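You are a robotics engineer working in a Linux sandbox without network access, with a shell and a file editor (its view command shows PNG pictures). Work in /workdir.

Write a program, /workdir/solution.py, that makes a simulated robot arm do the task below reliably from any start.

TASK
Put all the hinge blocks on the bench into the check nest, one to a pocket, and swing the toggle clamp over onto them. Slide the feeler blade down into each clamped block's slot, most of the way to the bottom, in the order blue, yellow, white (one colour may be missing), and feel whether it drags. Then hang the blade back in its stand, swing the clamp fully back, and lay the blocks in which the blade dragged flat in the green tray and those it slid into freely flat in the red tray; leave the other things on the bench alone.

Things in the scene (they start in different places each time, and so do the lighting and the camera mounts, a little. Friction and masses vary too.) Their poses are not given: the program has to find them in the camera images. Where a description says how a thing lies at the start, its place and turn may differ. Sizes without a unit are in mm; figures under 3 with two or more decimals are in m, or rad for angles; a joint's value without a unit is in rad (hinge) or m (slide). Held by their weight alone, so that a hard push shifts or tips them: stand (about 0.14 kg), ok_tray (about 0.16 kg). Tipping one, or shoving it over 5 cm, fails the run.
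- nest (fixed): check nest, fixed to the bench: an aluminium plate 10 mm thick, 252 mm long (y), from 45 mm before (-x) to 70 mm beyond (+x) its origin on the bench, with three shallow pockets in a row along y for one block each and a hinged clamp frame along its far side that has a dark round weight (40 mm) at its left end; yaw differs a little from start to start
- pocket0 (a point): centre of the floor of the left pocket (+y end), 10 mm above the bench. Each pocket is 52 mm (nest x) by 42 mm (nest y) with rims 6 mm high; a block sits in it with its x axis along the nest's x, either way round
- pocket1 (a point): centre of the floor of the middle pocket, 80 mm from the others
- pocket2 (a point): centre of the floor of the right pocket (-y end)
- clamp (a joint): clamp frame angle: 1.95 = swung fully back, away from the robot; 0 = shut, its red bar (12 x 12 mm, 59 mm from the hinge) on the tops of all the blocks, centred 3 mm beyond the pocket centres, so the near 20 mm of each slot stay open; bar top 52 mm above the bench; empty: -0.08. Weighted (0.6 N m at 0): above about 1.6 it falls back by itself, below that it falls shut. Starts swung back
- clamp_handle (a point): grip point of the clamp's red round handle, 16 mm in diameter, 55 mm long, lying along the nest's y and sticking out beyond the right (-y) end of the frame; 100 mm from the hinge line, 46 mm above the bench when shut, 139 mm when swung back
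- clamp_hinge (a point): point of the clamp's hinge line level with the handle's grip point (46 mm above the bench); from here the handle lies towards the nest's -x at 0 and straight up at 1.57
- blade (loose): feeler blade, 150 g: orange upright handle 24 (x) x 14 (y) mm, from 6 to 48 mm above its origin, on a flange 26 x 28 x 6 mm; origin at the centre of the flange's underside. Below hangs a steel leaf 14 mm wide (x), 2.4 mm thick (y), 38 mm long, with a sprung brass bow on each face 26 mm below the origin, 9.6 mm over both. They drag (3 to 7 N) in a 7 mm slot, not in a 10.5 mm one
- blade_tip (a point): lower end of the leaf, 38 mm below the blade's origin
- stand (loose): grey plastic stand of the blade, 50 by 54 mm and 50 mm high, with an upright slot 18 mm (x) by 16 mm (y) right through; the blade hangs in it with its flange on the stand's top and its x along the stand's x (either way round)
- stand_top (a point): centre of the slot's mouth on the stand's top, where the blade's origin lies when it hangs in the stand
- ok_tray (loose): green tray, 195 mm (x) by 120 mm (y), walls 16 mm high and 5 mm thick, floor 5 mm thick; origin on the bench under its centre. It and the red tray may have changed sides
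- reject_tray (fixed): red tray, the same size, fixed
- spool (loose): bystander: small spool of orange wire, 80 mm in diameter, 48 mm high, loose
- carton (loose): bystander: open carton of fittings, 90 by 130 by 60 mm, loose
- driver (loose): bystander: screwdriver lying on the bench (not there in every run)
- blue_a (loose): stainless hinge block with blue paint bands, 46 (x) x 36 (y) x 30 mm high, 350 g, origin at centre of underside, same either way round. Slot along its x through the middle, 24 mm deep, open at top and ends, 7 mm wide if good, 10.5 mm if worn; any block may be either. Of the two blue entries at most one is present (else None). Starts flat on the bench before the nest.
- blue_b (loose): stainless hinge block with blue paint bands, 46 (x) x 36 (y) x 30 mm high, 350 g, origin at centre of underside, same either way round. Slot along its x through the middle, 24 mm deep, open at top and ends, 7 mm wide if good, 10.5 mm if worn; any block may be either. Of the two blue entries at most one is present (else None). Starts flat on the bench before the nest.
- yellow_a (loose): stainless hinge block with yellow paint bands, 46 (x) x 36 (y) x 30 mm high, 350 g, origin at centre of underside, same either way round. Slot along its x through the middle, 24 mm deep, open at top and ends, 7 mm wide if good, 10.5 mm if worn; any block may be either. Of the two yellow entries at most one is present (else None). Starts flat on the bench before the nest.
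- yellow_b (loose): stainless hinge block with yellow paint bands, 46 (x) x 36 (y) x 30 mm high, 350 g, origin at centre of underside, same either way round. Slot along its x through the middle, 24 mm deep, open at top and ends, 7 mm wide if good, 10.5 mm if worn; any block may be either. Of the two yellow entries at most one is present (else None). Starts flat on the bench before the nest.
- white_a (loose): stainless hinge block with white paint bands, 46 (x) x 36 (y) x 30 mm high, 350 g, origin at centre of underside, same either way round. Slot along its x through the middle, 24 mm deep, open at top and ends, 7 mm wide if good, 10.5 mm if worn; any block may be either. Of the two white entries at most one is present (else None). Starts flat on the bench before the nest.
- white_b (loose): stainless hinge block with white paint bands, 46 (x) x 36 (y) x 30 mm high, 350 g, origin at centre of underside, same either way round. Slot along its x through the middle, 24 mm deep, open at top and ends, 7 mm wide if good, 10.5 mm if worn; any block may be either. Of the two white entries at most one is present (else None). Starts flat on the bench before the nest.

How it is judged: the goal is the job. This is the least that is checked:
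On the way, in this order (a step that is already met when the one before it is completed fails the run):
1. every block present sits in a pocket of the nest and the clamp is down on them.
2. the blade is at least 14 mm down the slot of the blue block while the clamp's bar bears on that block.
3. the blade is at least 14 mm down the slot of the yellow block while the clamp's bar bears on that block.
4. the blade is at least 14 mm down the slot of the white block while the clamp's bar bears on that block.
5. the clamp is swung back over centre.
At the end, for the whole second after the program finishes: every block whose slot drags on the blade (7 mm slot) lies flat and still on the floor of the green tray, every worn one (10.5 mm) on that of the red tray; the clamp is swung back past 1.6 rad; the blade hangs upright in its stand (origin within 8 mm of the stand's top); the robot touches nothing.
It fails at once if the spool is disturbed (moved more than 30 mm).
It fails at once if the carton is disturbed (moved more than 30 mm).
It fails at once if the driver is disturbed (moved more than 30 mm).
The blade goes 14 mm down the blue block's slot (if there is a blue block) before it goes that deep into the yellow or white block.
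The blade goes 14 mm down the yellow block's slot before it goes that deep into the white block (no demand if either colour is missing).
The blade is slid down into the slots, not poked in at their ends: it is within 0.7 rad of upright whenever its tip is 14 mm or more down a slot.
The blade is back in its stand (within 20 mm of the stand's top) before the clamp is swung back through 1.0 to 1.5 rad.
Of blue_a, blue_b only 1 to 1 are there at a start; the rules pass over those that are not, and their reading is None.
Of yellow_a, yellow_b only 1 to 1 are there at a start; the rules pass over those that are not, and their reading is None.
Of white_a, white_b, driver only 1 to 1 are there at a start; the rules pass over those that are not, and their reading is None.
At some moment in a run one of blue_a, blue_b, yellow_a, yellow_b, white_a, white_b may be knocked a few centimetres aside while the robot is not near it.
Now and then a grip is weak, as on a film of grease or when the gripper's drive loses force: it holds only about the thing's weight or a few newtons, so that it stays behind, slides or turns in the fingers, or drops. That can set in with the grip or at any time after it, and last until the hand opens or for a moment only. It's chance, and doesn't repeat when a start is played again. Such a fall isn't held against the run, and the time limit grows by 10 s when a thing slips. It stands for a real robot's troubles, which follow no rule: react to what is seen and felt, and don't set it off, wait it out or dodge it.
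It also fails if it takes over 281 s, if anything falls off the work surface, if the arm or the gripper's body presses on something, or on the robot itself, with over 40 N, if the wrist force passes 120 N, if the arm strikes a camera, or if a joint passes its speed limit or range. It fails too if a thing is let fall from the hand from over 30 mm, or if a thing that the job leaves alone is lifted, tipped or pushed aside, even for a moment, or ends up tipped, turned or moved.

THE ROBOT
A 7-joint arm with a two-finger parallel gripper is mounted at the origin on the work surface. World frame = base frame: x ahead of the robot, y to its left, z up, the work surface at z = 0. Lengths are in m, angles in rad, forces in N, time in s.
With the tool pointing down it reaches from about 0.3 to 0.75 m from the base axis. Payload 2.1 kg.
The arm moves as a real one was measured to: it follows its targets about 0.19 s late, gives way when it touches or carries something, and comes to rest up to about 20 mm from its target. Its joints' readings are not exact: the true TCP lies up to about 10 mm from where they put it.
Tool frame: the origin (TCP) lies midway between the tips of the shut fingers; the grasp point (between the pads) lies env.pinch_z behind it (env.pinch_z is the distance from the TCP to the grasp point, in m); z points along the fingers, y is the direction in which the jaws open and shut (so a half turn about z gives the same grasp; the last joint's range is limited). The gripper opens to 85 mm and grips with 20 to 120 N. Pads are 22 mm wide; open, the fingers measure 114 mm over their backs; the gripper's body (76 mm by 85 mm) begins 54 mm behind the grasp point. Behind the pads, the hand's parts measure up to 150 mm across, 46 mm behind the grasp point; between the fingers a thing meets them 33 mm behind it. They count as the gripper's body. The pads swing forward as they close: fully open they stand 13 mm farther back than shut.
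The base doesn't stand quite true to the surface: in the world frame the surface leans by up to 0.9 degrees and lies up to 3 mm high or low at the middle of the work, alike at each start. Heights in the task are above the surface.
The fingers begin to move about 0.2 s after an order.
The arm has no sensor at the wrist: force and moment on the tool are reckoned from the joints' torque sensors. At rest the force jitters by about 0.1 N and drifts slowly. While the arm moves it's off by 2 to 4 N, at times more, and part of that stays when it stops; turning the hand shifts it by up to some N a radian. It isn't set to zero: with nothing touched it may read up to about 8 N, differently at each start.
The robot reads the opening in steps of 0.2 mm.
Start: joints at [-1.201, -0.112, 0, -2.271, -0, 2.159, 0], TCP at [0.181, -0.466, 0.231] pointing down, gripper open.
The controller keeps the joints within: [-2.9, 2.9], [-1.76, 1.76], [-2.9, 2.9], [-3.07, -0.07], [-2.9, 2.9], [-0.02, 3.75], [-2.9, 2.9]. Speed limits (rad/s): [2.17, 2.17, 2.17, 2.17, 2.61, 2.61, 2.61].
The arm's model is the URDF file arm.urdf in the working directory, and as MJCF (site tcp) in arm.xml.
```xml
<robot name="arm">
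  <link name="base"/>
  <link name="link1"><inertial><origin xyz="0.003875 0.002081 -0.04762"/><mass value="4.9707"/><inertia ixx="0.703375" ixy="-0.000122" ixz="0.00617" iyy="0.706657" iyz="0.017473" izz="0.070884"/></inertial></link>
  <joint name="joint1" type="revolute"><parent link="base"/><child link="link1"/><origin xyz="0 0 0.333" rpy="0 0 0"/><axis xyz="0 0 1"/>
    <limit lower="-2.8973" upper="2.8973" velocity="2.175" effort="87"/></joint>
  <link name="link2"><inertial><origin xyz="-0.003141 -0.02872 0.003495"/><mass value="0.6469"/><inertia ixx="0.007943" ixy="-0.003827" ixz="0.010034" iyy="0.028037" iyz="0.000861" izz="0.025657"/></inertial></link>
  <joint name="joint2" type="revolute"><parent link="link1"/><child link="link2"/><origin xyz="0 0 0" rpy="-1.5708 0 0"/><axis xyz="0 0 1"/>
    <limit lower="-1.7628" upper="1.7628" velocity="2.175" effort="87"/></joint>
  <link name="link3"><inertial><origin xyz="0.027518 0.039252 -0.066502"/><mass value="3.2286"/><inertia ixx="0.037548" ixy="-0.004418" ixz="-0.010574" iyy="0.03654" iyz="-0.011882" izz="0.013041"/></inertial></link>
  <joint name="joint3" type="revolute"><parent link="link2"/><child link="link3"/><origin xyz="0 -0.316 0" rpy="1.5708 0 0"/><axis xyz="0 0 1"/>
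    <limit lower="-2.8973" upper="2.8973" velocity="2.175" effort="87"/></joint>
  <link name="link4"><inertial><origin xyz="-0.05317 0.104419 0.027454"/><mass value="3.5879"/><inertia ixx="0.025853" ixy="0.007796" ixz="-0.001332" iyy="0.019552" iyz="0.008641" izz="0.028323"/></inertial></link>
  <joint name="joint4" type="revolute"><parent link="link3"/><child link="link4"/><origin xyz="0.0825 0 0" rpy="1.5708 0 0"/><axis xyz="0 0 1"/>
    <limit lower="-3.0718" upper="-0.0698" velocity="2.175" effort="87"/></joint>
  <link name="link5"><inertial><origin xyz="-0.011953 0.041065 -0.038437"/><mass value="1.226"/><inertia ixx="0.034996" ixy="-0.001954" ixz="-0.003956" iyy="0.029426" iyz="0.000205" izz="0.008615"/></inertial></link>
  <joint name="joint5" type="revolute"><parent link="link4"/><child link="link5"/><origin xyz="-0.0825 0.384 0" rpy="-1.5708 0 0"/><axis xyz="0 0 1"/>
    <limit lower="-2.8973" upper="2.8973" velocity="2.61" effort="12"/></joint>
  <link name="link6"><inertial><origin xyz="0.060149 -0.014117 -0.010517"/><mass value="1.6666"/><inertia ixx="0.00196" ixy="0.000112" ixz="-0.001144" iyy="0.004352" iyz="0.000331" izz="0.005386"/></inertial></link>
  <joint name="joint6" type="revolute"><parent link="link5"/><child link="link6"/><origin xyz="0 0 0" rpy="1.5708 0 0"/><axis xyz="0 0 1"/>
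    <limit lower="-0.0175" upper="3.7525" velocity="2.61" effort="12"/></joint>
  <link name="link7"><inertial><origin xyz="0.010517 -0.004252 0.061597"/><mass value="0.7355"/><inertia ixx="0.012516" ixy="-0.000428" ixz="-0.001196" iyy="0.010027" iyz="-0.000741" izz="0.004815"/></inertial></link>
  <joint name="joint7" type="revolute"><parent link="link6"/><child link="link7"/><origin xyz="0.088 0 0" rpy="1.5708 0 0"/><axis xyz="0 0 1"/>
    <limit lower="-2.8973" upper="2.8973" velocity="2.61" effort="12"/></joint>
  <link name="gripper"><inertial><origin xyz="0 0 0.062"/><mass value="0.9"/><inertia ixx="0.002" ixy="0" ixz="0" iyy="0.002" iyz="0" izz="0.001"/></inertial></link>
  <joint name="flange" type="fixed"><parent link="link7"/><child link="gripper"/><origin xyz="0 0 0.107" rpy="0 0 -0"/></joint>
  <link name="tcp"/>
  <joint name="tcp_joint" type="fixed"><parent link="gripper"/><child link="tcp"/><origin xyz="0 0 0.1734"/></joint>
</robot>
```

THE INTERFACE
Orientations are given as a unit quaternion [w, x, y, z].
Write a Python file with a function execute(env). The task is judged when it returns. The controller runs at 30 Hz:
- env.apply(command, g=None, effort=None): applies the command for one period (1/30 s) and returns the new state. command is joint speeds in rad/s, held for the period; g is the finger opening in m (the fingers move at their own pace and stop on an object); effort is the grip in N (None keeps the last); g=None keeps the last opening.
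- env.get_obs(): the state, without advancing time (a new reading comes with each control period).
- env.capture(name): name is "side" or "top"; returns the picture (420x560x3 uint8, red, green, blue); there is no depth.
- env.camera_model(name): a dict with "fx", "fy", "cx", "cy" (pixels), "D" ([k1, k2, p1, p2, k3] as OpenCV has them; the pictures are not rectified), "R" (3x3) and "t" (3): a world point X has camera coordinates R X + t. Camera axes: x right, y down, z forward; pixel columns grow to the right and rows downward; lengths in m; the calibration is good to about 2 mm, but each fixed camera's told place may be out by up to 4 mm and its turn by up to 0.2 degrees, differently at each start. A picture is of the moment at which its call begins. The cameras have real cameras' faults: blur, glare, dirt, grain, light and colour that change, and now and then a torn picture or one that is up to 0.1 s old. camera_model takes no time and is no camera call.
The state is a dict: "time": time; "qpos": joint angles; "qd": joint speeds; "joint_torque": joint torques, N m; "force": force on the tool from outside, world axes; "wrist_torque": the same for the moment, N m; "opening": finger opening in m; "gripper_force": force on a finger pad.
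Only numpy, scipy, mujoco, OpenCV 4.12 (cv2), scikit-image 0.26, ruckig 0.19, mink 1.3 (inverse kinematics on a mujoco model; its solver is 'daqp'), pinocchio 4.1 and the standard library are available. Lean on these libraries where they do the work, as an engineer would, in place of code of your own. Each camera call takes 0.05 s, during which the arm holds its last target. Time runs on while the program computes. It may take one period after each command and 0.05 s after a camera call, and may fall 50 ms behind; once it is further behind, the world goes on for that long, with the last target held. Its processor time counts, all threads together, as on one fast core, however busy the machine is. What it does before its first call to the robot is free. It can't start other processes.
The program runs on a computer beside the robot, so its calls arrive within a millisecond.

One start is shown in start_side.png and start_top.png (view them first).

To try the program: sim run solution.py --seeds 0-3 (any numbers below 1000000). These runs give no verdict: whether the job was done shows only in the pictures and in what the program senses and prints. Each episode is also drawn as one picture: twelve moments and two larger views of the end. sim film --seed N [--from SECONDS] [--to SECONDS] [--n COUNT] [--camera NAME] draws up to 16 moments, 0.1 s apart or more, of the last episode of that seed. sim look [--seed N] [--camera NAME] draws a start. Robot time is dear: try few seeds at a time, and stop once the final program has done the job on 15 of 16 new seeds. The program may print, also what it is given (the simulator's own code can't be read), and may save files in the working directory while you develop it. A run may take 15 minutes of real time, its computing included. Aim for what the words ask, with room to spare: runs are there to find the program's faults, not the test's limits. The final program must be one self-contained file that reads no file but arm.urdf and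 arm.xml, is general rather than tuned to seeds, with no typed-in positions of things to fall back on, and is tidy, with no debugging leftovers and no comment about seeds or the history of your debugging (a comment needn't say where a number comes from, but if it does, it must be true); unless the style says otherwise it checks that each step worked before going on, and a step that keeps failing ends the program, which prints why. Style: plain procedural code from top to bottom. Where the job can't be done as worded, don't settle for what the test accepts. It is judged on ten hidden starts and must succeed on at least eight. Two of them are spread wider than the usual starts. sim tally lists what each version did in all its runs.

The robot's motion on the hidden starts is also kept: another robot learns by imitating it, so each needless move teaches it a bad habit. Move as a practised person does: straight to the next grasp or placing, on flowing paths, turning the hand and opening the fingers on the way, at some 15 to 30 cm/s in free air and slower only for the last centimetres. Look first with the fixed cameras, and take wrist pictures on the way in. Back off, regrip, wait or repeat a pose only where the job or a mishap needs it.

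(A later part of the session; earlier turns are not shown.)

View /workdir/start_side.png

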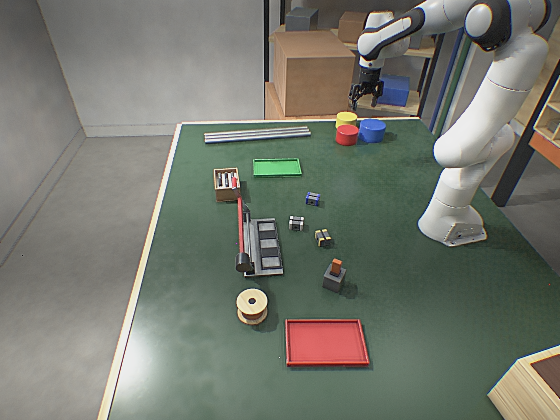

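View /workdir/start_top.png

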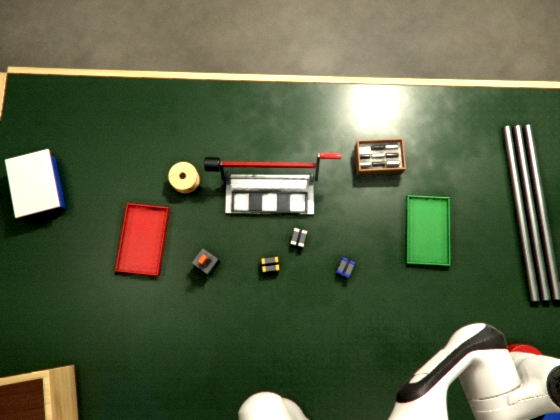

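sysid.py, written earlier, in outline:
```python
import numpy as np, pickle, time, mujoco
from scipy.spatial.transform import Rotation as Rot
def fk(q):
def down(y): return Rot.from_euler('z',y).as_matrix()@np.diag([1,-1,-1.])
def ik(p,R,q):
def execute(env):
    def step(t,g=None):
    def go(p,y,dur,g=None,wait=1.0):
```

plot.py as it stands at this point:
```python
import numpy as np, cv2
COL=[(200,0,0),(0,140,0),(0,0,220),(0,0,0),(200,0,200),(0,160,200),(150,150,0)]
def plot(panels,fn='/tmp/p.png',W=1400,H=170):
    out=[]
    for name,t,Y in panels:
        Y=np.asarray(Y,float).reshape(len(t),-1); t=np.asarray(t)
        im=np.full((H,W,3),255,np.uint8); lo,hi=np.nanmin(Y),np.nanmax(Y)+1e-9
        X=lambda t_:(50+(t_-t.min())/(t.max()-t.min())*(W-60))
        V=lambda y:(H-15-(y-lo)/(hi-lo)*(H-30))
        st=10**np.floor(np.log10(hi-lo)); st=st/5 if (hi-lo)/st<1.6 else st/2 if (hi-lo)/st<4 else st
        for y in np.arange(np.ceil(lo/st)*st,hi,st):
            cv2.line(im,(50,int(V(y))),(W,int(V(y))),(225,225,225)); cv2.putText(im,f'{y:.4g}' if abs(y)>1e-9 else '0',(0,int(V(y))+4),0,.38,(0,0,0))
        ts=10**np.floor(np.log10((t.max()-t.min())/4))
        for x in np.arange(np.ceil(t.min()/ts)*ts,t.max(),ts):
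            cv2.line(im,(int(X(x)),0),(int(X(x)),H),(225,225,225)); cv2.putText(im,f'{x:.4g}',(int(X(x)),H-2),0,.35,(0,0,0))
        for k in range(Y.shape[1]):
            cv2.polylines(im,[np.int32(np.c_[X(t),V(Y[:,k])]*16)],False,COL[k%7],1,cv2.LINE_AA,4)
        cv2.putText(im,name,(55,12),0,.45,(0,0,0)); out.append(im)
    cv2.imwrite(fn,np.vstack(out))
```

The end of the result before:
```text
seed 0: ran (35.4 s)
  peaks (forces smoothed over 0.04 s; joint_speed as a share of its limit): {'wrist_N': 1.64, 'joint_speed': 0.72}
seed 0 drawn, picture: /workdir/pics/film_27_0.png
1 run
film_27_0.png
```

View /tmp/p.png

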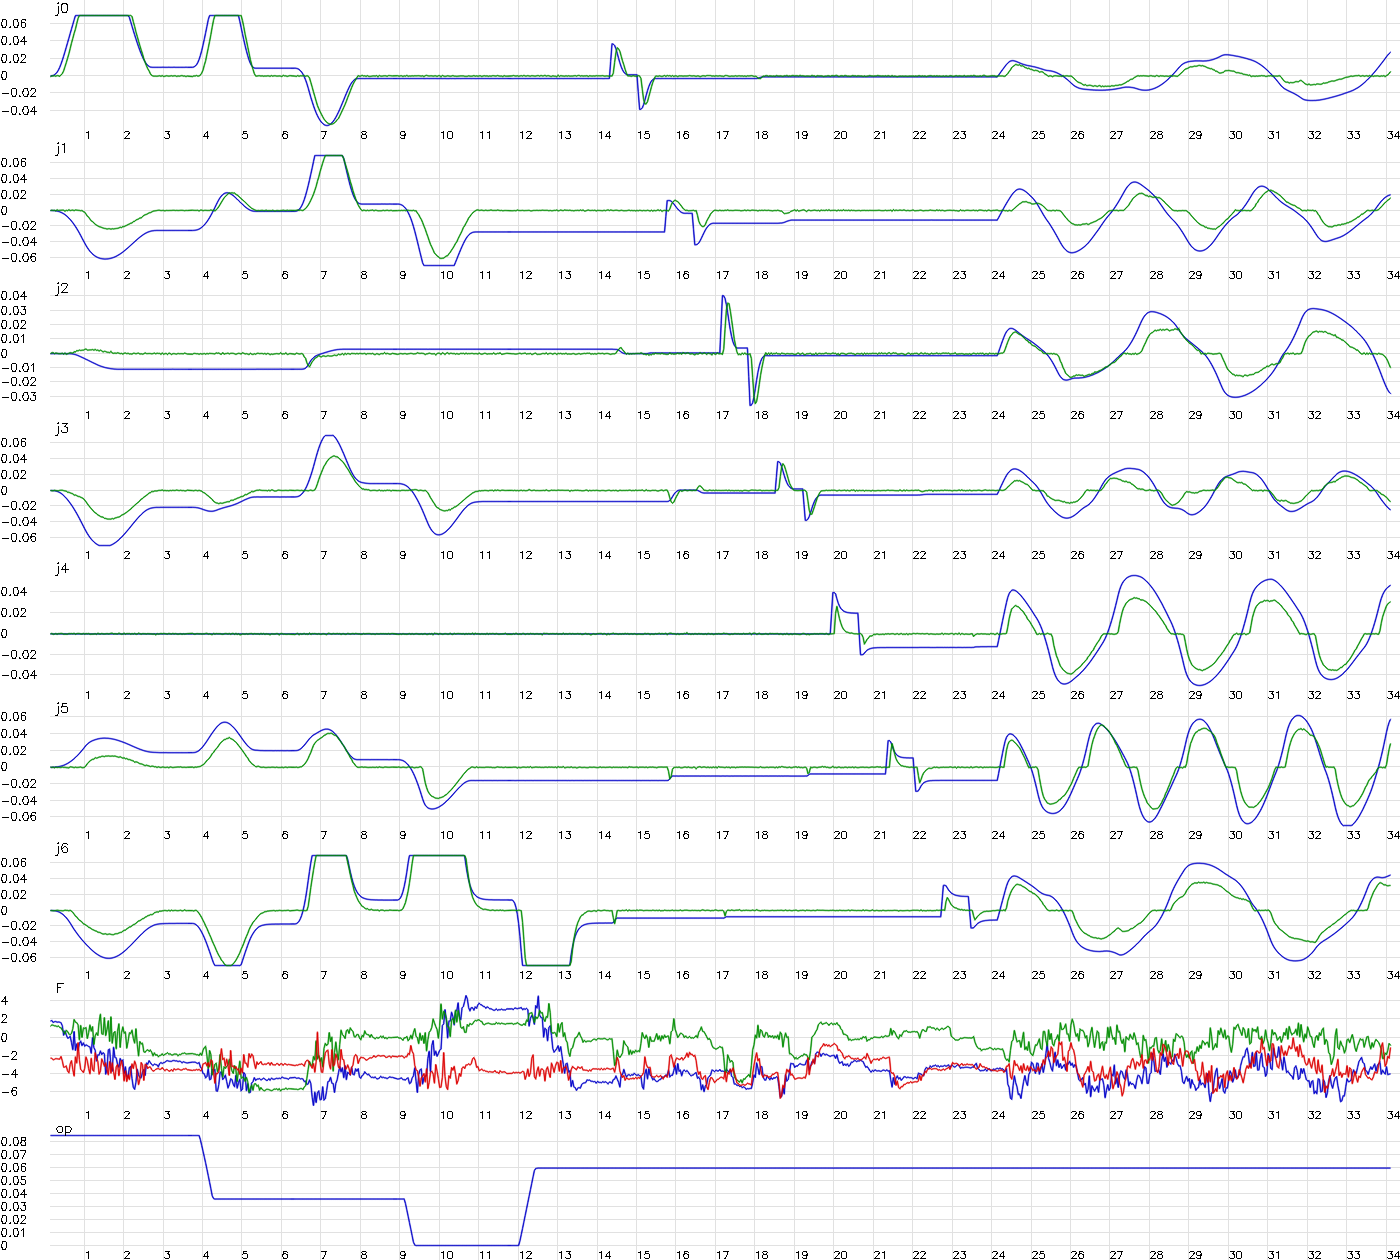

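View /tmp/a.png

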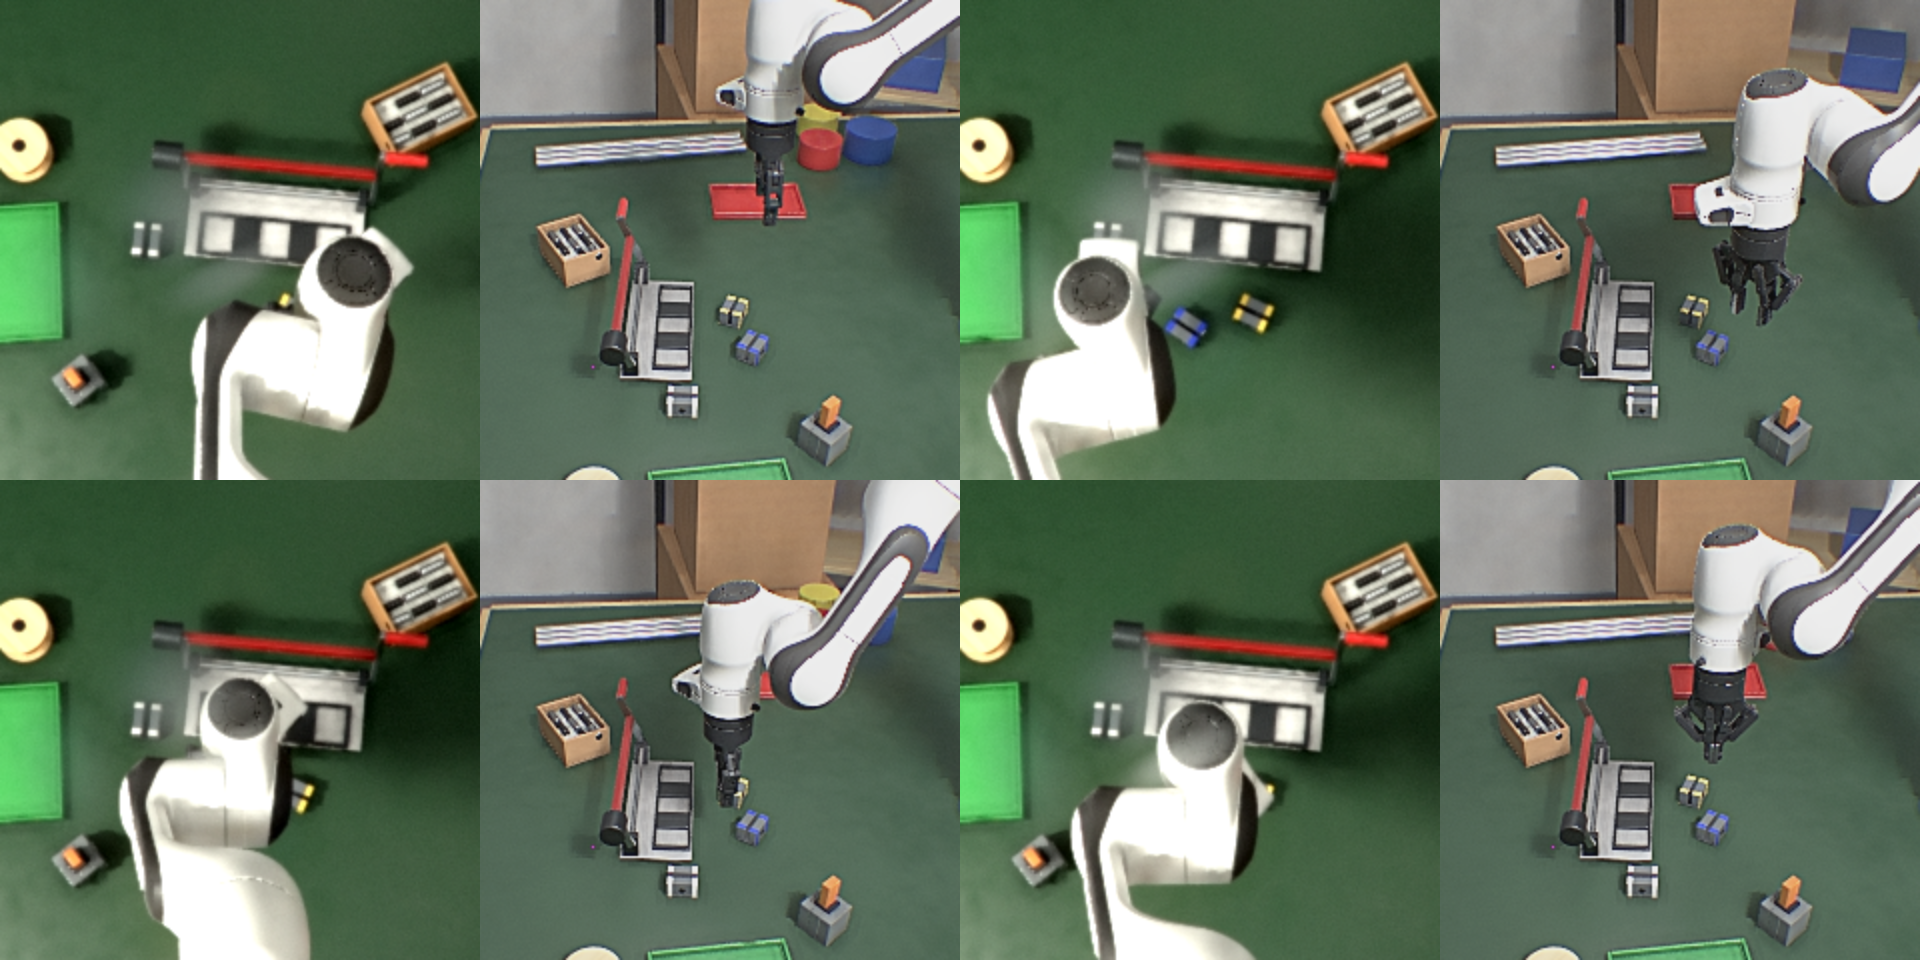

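```bash
cd /workdir; cat > fitdyn.py <<'E'
import pickle,numpy as np,mujoco,sys
from sysid import *
from plot import plot
from scipy.signal import savgol_filter as sg
np.set_printoptions(precision=3,suppress=True,linewidth=170)
D=pickle.load(open('data/id0.pkl','rb')); L=D['log']; g=lambda k:np.array([l[k] for l in L])
t=g('time');q=g('qpos');T=g('T');qd=g('qd');tau=g('joint_torque')
v=np.gradient(q,axis=0)*30; a=np.gradient(v,axis=0)*30
Js=[];Ma=[];G=[]
for i in range(len(t)):
    Js.append(fk(q[i])[2]); d.qvel[:]=0; mujoco.mj_forward(m,d); gg=d.qfrc_bias.copy(); d.qvel[:]=v[i]; mujoco.mj_forward(m,d)
    r=np.zeros(7); mujoco.mj_mulM(m,d,r,a[i]); Ma.append(r+d.qfrc_bias-gg); G.append(gg)
Js=np.array(Js);Ma=np.array(Ma);G=np.array(G)
for back in (0.1734,0):
 JJ=[]
 for i in range(len(t)):
    p,R,J=fk(q[i]); r=-R[:,2]*back; J=J.copy(); J[:3]+=np.cross(J[3:].T,r).T; JJ.append(J)
 JJ=np.array(JJ)
 for dl in (0,.5,1,1.5,2):
  Td=np.array([np.interp(np.arange(len(t))-dl,np.arange(len(t)),T[:,j]) for j in range(7)]).T
  e=Td-q; A=[];b=[];jj=[]
  for i in range(3,len(t)-3):
    J=JJ[i]
    for j in range(7):
      if (np.abs(v[i-1:i+2,j])>.02).all() and abs(a[i,j])<2:
        r=np.zeros(32); r[j]=e[i,j]; r[7+j]=-v[i,j]; r[14]=J[:3,j]@J[:3]@e[i]; r[15]=J[3:,j]@J[3:]@e[i]; r[16]=-J[:3,j]@J[:3]@v[i]; r[17]=-J[3:,j]@J[3:]@v[i]; r[18+j]=-np.sign(v[i,j]); r[25+j]=1
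        A.append(r); b.append(Ma[i,j]); jj.append((i,j))
  A=np.array(A);b=np.array(b)
  Kq=np.array([40,30,50,25,35,25,10.])
  x=np.linalg.lstsq(A[:,7:],b-A[:,:7]@Kq,rcond=None)[0]; res=A[:,7:]@x-b+A[:,:7]@Kq
  print(back,dl,res.std().round(3),x[:7],x[7:11],x[11:18],x[18:])
plot([(f'j{j} tau-g, Ma',t,np.c_[tau[:,j]-G[:,j],Ma[:,j].clip(-2,2),np.tanh(v[:,j]*50)*.3]) for j in range(7)])
E
python3 fitdyn.py
```

View /tmp/p.png

```text
0.1734 0 0.177 [8.967 8.961 5.084 6.229 6.691 4.52  2.03 ] [171.226   3.201  18.376   0.523] [0.568 0.615 0.887 0.62  0.577 0.443 0.236] [-0.056  0.489 -0.084 -0.156 -0.114  0.034  0.033]
0.1734 0.5 0.144 [8.136 8.598 4.802 5.955 5.86  4.005 1.834] [217.041   5.865  23.28    0.989] [0.611 0.686 0.885 0.667 0.639 0.485 0.265] [-0.065  0.562 -0.088 -0.213 -0.111  0.02   0.032]
0.1734 1 0.106 [7.225 8.261 4.775 5.617 4.974 3.426 1.629] [271.568   9.231  28.199   1.497] [0.666 0.765 0.868 0.738 0.714 0.54  0.3  ] [-0.074  0.651 -0.095 -0.286 -0.108  0.003  0.031]
0.1734 1.5 0.076 [6.22  7.891 5.238 5.276 4.126 2.829 1.431] [322.529  12.048  31.265   1.798] [0.727 0.832 0.81  0.81  0.779 0.59  0.33 ] [-0.081  0.733 -0.102 -0.354 -0.105 -0.012  0.032]
0.1734 2 0.085 [5.175 7.523 6.11  4.924 3.317 2.239 1.252] [364.821  13.86   32.006   1.856] [0.789 0.879 0.719 0.883 0.832 0.629 0.35 ] [-0.081  0.8   -0.109 -0.411 -0.104 -0.022  0.034]
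0 0 0.204 [7.841 7.524 5.814 7.204 6.613 4.974 1.963] [120.775   2.606  15.113   0.473] [0.508 0.529 0.69  0.486 0.633 0.497 0.223] [-0.036  0.418 -0.102 -0.149 -0.114  0.05   0.027]
0 0.5 0.189 [7.034 6.997 5.7   6.98  5.778 4.407 1.769] [144.842   4.76   17.572   0.855] [0.526 0.561 0.663 0.512 0.696 0.554 0.246] [-0.041  0.461 -0.108 -0.194 -0.112  0.042  0.027]
0 1 0.182 [6.198 6.489 5.785 6.682 4.909 3.777 1.571] [168.412   7.096  19.303   1.203] [0.546 0.588 0.622 0.553 0.766 0.619 0.269] [-0.045  0.504 -0.115 -0.243 -0.111  0.033  0.026]
0 1.5 0.184 [5.353 5.998 6.144 6.356 4.102 3.145 1.387] [186.14    8.579  19.554   1.328] [0.568 0.603 0.561 0.594 0.816 0.668 0.285] [-0.046  0.537 -0.121 -0.281 -0.11   0.028  0.027]
0 2 0.202 [4.544 5.568 6.653 5.991 3.36  2.549 1.225] [194.165   8.817  18.087   1.219] [0.589 0.599 0.489 0.632 0.846 0.696 0.288] [-0.042  0.551 -0.123 -0.302 -0.111  0.027  0.028]
```

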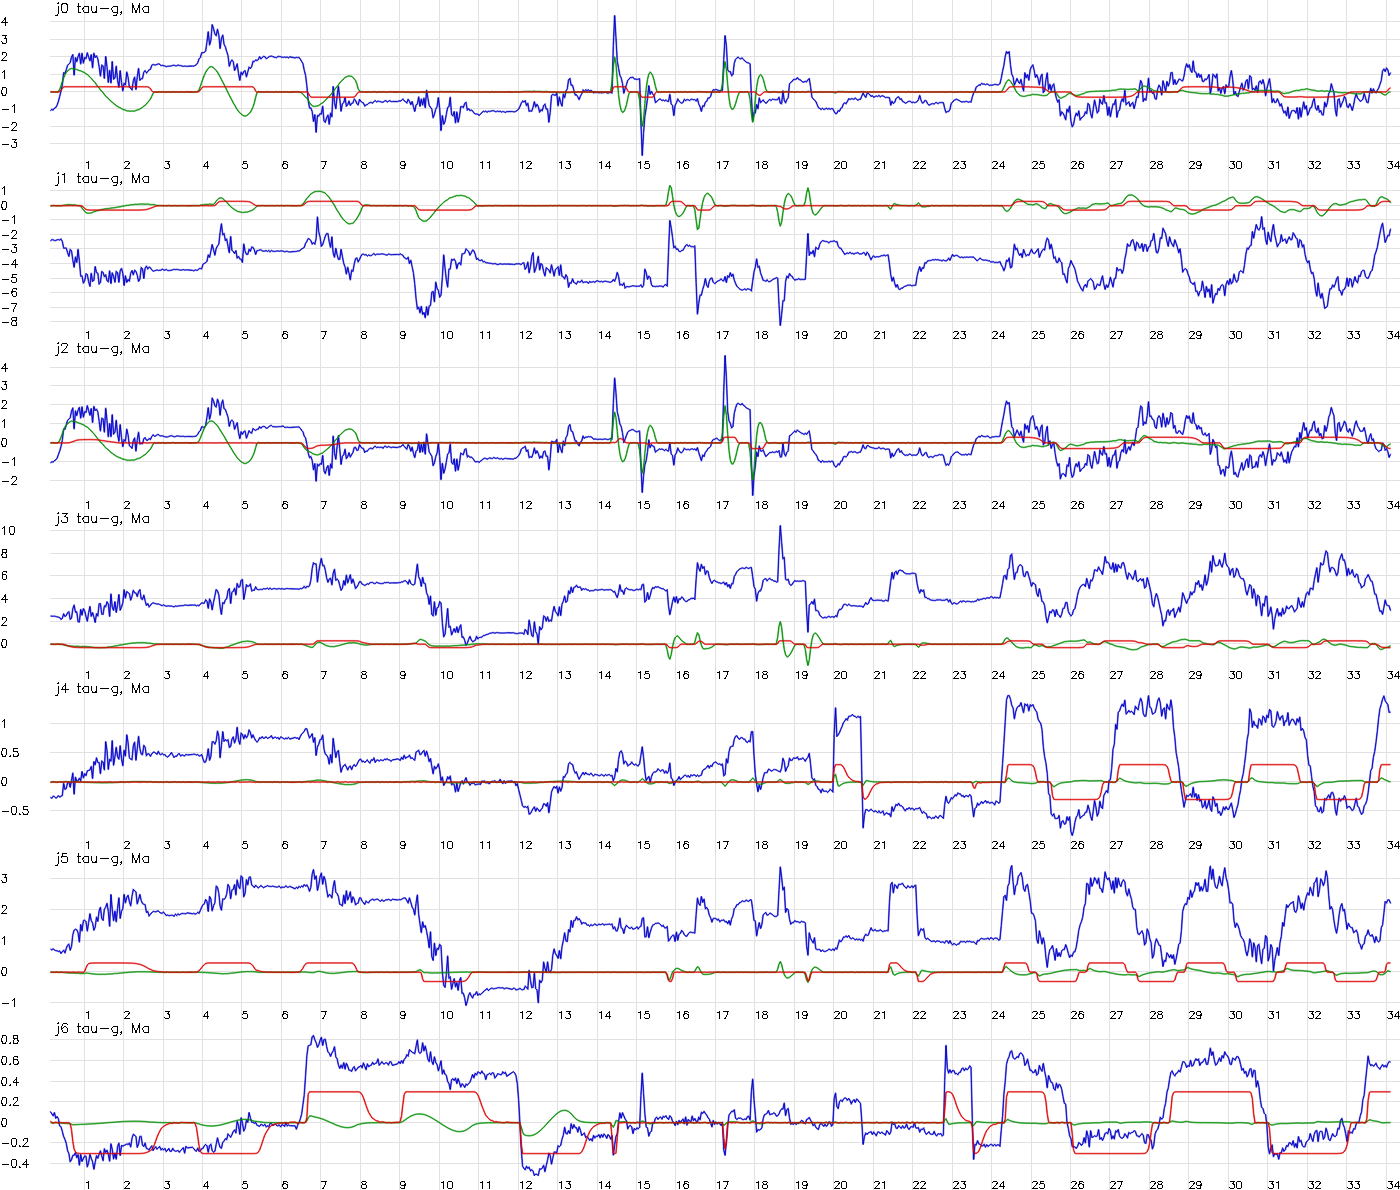

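```bash
cd /workdir; sim look --seed 7; sim look --seed 7 --camera wrist; python3 -c "
import pickle,numpy as np,cv2
D=pickle.load(open('data/id0.pkl','rb'));P=D['pics']
z=lambda a:cv2.resize(a,None,fx=5,fy=5,interpolation=cv2.INTER_CUBIC)
cv2.imwrite('/tmp/a.png',np.hstack([z(P[2]['side'][85:235,300:390]),z(P[3]['side'][100:250,260:350]),z(P[4]['side'][70:220,280:370])])[:,:,::-1])
"
```

View /tmp/a.png

View /workdir/pics/film_27_0.png

```text
picture: /workdir/pics/look_1.png
refused: cameras: side, top
```

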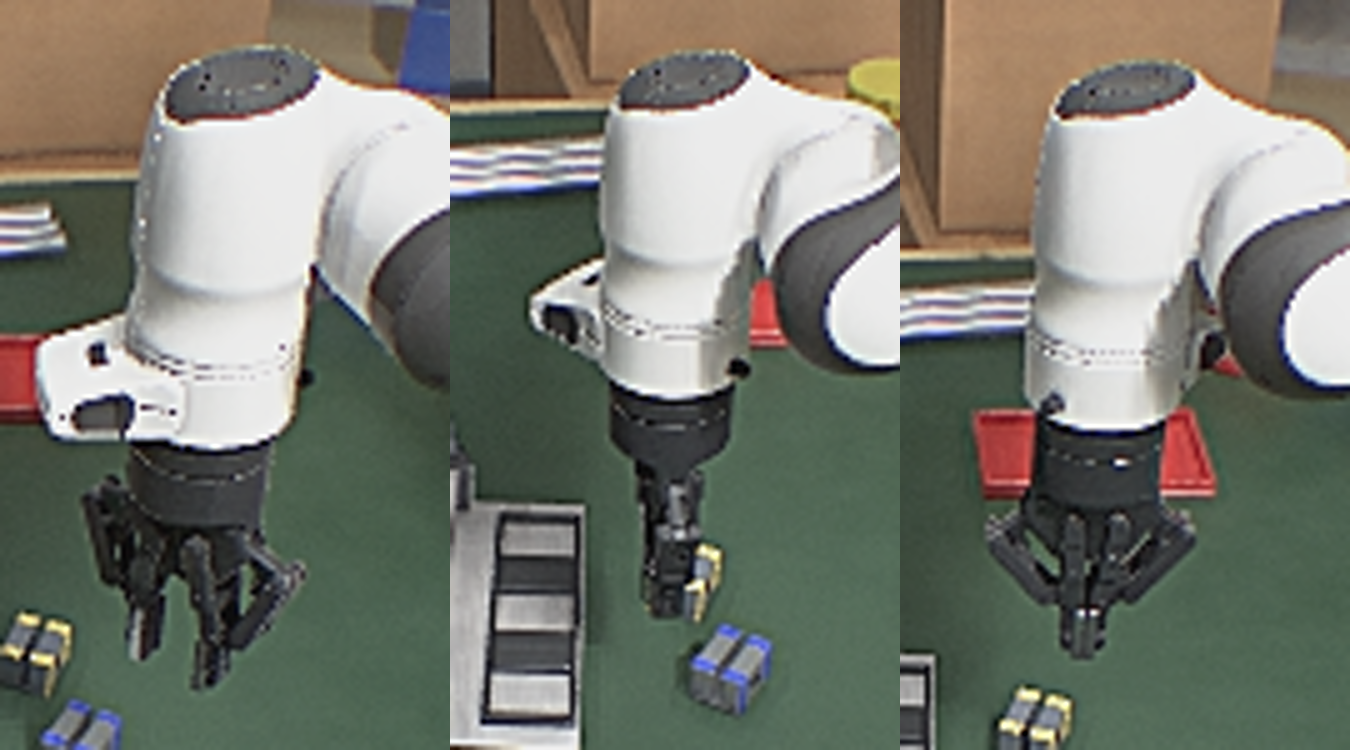

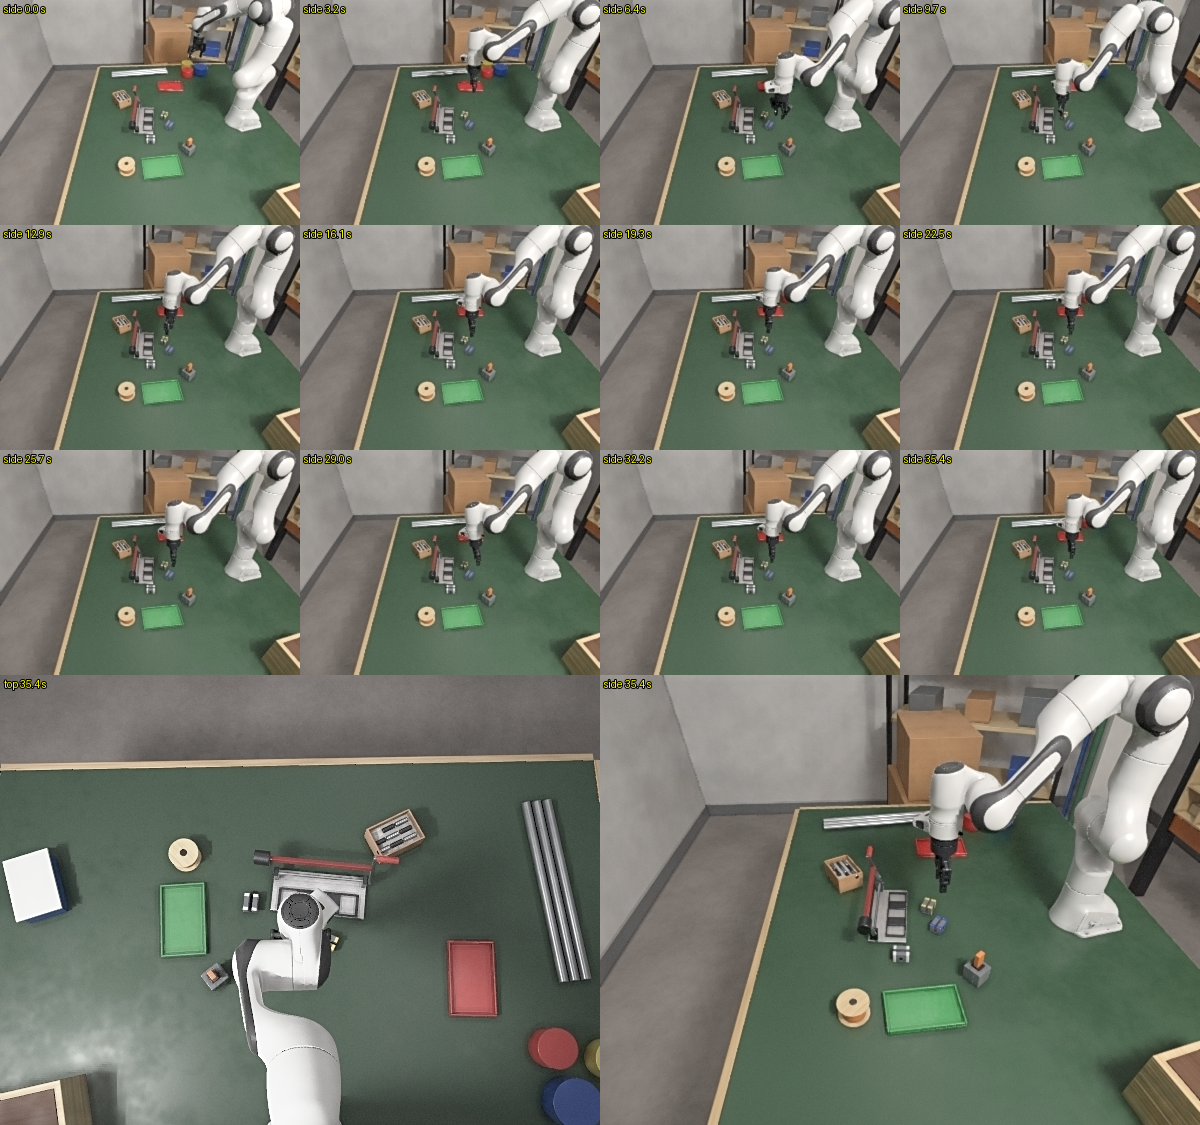

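```bash
cd /workdir; cat > v0.py <<'E'
import numpy as np, cv2, pickle, time
np.set_printoptions(precision=3,suppress=True,linewidth=170)
def project(cam,P):
    c=P@cam['R'].T+cam['t']; x,y=c[...,0]/c[...,2],c[...,1]/c[...,2]; k=1+cam['D'][0]*(x*x+y*y)
    return np.stack([cam['fx']*x*k+cam['cx'],cam['fy']*y*k+cam['cy']],-1)
def rz(a): c,s=np.cos(a),np.sin(a); return np.array([[c,-s,0],[s,c,0],[0,0,1]])
def rect(im,cam,c,yaw,hx,hy,res):
    X,Y=np.meshgrid(np.arange(-round(hx/res),round(hx/res)+1)*res,np.arange(-round(hy/res),round(hy/res)+1)*res,indexing='ij')
    P=np.stack([X,Y,0*X],-1)@rz(yaw).T+c
    return cv2.remap(im,project(cam,P).astype('f4'),None,cv2.INTER_CUBIC),P
def tmpl(rects,hx,hy,res,bg):
    r=res/5; nx,ny=round(hx/res)*5+2,round(hy/res)*5+2
    X,Y=np.meshgrid(np.arange(-nx,nx+1)*r,np.arange(-ny,ny+1)*r,indexing='ij'); t=np.zeros(X.shape+(3,),'f4')+np.float32(bg)
    for x,y,a,b,c in rects: t[(abs(X-x/1e3)<a/2e3)&(abs(Y-y/1e3)<b/2e3)]=c
    return cv2.GaussianBlur(cv2.resize(t,None,fx=.2,fy=.2,interpolation=cv2.INTER_AREA),(0,0),.8)
def search(im,cam,z,t,yaws,c=(.5,0),h=(.25,.4)):
    best=(-1,)
    for y in yaws:
        a,b=abs(np.cos(y)),abs(np.sin(y))
        f,P=rect(im,cam,np.r_[c,z],y,h[0]*a+h[1]*b,h[0]*b+h[1]*a,.0025)
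        s=cv2.matchTemplate(f,t,cv2.TM_CCOEFF_NORMED); i,j=np.unravel_index(s.argmax(),s.shape)
        if s[i,j]>best[0]: best=(s[i,j],P[i+t.shape[0]//2,j+t.shape[1]//2],y)
    return best
B=(50,85,55)
if __name__=='__main__':
  T={'nest':(tmpl([(0,0,90,252,200),(0,0,62,212,50)]+[(0,y,52,42,200) for y in(-80,0,80)],.045,.13,.0025,B),.013,np.arange(-.3,.3,.02))}
  for n,c in dict(blue=(50,60,200),yellow=(230,190,40),white=(240,240,240)).items():
    T[n]=(tmpl([(0,0,46,36,c),(0,0,30,36,100),(0,0,46,8,30)],.027,.022,.0025,B),.03,np.arange(0,np.pi,np.pi/24))
  out={}
  for s in range(24):
    D=pickle.load(open(f'data/s{s}.pkl','rb')); im=np.median(D['top'],0).astype('f4')
    out[s]={n:search(im,D['cam']['top'],z,t,y) for n,(t,z,y) in T.items()}
    print(s,*[f'{n} {r[0]:.2f} {r[1][:2]} {r[2]:.2f}' for n,r in out[s].items()])
  pickle.dump(out,open('data/c0.pkl','wb'))
E
python3 v0.py; python3 -c "
from v0 import *
o=pickle.load(open('data/c0.pkl','rb'))
def avg(n,cam,z,hx,hy,res,dx=0):
    A=[]
    for s in o:
        D=pickle.load(open(f'data/s{s}.pkl','rb')); r=o[s][n]
        if n=='yellow' and r[0]<.7: continue
        A.append(rect(np.median(D[cam],0).astype('f4'),D['cam'][cam],np.r_[r[1][:2],z]+rz(r[2])[:,0]*dx,r[2],hx,hy,res)[0])
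    return np.mean(A,0)[::-1,::-1,::-1]
a=avg('nest','top',.013,.1,.22,.0004,.04); b=cv2.resize(avg('yellow','top',.03,.04,.04,.0002),None,fx=1,fy=1)
cv2.imwrite('/tmp/a.png',np.vstack([a,np.pad(b,((0,0),(0,a.shape[1]-b.shape[1]),(0,0)))]))
"
```

View /tmp/a.png

```text
0 nest 0.73 [ 0.575 -0.047] -0.12 blue 0.81 [0.449 0.024] 0.92 yellow 0.78 [ 0.466 -0.07 ] 1.18 white 0.94 [0.576 0.134] 3.01
1 nest 0.66 [0.567 0.055] 0.10 blue 0.80 [0.457 0.06 ] 0.13 yellow 0.78 [ 0.471 -0.044] 1.70 white 0.80 [0.399 0.136] 0.79
2 nest 0.71 [0.623 0.003] -0.10 blue 0.79 [ 0.505 -0.017] 1.05 yellow 0.85 [ 0.442 -0.069] 0.79 white 0.92 [ 0.472 -0.21 ] 2.88
3 nest 0.62 [0.566 0.064] 0.02 blue 0.83 [ 0.533 -0.157] 1.96 yellow 0.83 [ 0.477 -0.004] 0.39 white 0.92 [ 0.421 -0.139] 1.31
4 nest 0.70 [ 0.59  -0.102] -0.10 blue 0.85 [ 0.509 -0.023] 1.18 yellow 0.79 [ 0.485 -0.179] 0.39 white 0.78 [ 0.483 -0.18 ] 0.39
5 nest 0.75 [0.583 0.128] -0.06 blue 0.76 [0.491 0.15 ] 2.36 yellow 0.79 [ 0.423 -0.285] 2.75 white 0.81 [ 0.528 -0.121] 1.96
6 nest 0.72 [ 0.612 -0.035] -0.02 blue 0.83 [ 0.529 -0.279] 1.31 yellow 0.82 [ 0.45  -0.043] 1.31 white 0.79 [ 0.45  -0.043] 1.31
7 nest 0.58 [0.553 0.002] -0.06 blue 0.81 [ 0.418 -0.167] 1.83 yellow 0.84 [0.414 0.063] 2.09 white 0.82 [0.414 0.063] 2.09
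8 nest 0.69 [ 0.562 -0.055] 0.08 blue 0.82 [ 0.47 -0.24] 0.65 yellow 0.85 [0.42 0.05] 1.70 white 0.82 [0.42 0.05] 1.70
9 nest 0.74 [0.615 0.002] 0.06 blue 0.71 [0.488 0.034] 1.31 yellow 0.62 [0.494 0.128] 2.49 white 0.65 [ 0.443 -0.137] 0.52
10 nest 0.70 [ 0.558 -0.076] -0.10 blue 0.80 [0.479 0.11 ] 0.65 yellow 0.73 [0.429 0.014] 0.39 white 0.73 [0.429 0.014] 0.39
11 nest 0.67 [ 0.541 -0.06 ] -0.12 blue 0.66 [ 0.387 -0.267] 3.01 yellow 0.58 [0.42  0.021] 3.01 white 0.62 [0.421 0.103] 1.70
12 nest 0.67 [0.489 0.146] -0.08 blue 0.79 [ 0.424 -0.143] 0.65 yellow 0.80 [ 0.511 -0.068] 0.92 white 0.86 [ 0.43  -0.042] 0.13
13 nest 0.65 [0.595 0.122] -0.06 blue 0.83 [0.48  0.015] 2.49 yellow 0.85 [ 0.465 -0.092] 0.79 white 0.95 [ 0.391 -0.262] 2.09
14 nest 0.54 [0.6   0.008] 0.08 blue 0.77 [ 0.515 -0.114] 1.70 yellow 0.84 [ 0.426 -0.064] 0.26 white 0.82 [ 0.426 -0.064] 0.26
15 nest 0.62 [0.635 0.122] -0.10 blue 0.78 [ 0.429 -0.068] 2.49 yellow 0.83 [0.486 0.03 ] 3.01 white 0.88 [ 0.564 -0.152] 0.79
16 nest 0.71 [ 0.594 -0.024] -0.04 blue 0.78 [ 0.581 -0.208] 1.31 yellow 0.81 [ 0.473 -0.144] 0.39 white 0.87 [0.505 0.06 ] 3.01
17 nest 0.75 [0.573 0.015] -0.04 blue 0.79 [ 0.474 -0.1  ] 0.92 yellow 0.77 [0.481 0.181] 1.05 white 0.88 [ 0.45  -0.022] 0.00
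18 nest 0.65 [0.618 0.101] -0.10 blue 0.73 [ 0.407 -0.225] 1.44 yellow 0.79 [ 0.462 -0.101] 3.01 white 0.80 [ 0.462 -0.101] 3.01
19 nest 0.67 [ 0.523 -0.056] -0.12 blue 0.79 [ 0.473 -0.267] 2.62 yellow 0.85 [0.46  0.149] 0.39 white 0.95 [0.448 0.068] 1.31
20 nest 0.68 [0.604 0.04 ] 0.02 blue 0.82 [ 0.461 -0.076] 2.75 yellow 0.83 [ 0.51 -0.19] 1.44 white 0.91 [0.504 0.068] 1.44
21 nest 0.50 [0.512 0.082] -0.08 blue 0.79 [ 0.486 -0.102] 1.31 yellow 0.83 [ 0.508 -0.183] 0.52 white 0.92 [0.418 0.122] 3.01
22 nest 0.56 [ 0.535 -0.122] 0.02 blue 0.83 [ 0.429 -0.146] 2.75 yellow 0.83 [0.527 0.107] 1.44 white 0.81 [0.527 0.107] 1.44
23 nest 0.41 [ 0.618 -0.077] -0.10 blue 0.77 [0.511 0.07 ] 0.52 yellow 0.86 [ 0.429 -0.007] 2.09 white 0.92 [ 0.466 -0.263] 0.79
[ WARN:0@1.722] global loadsave.cpp:1063 imwrite_ Unsupported depth image for selected encoder is fallbacked to CV_8U.
```

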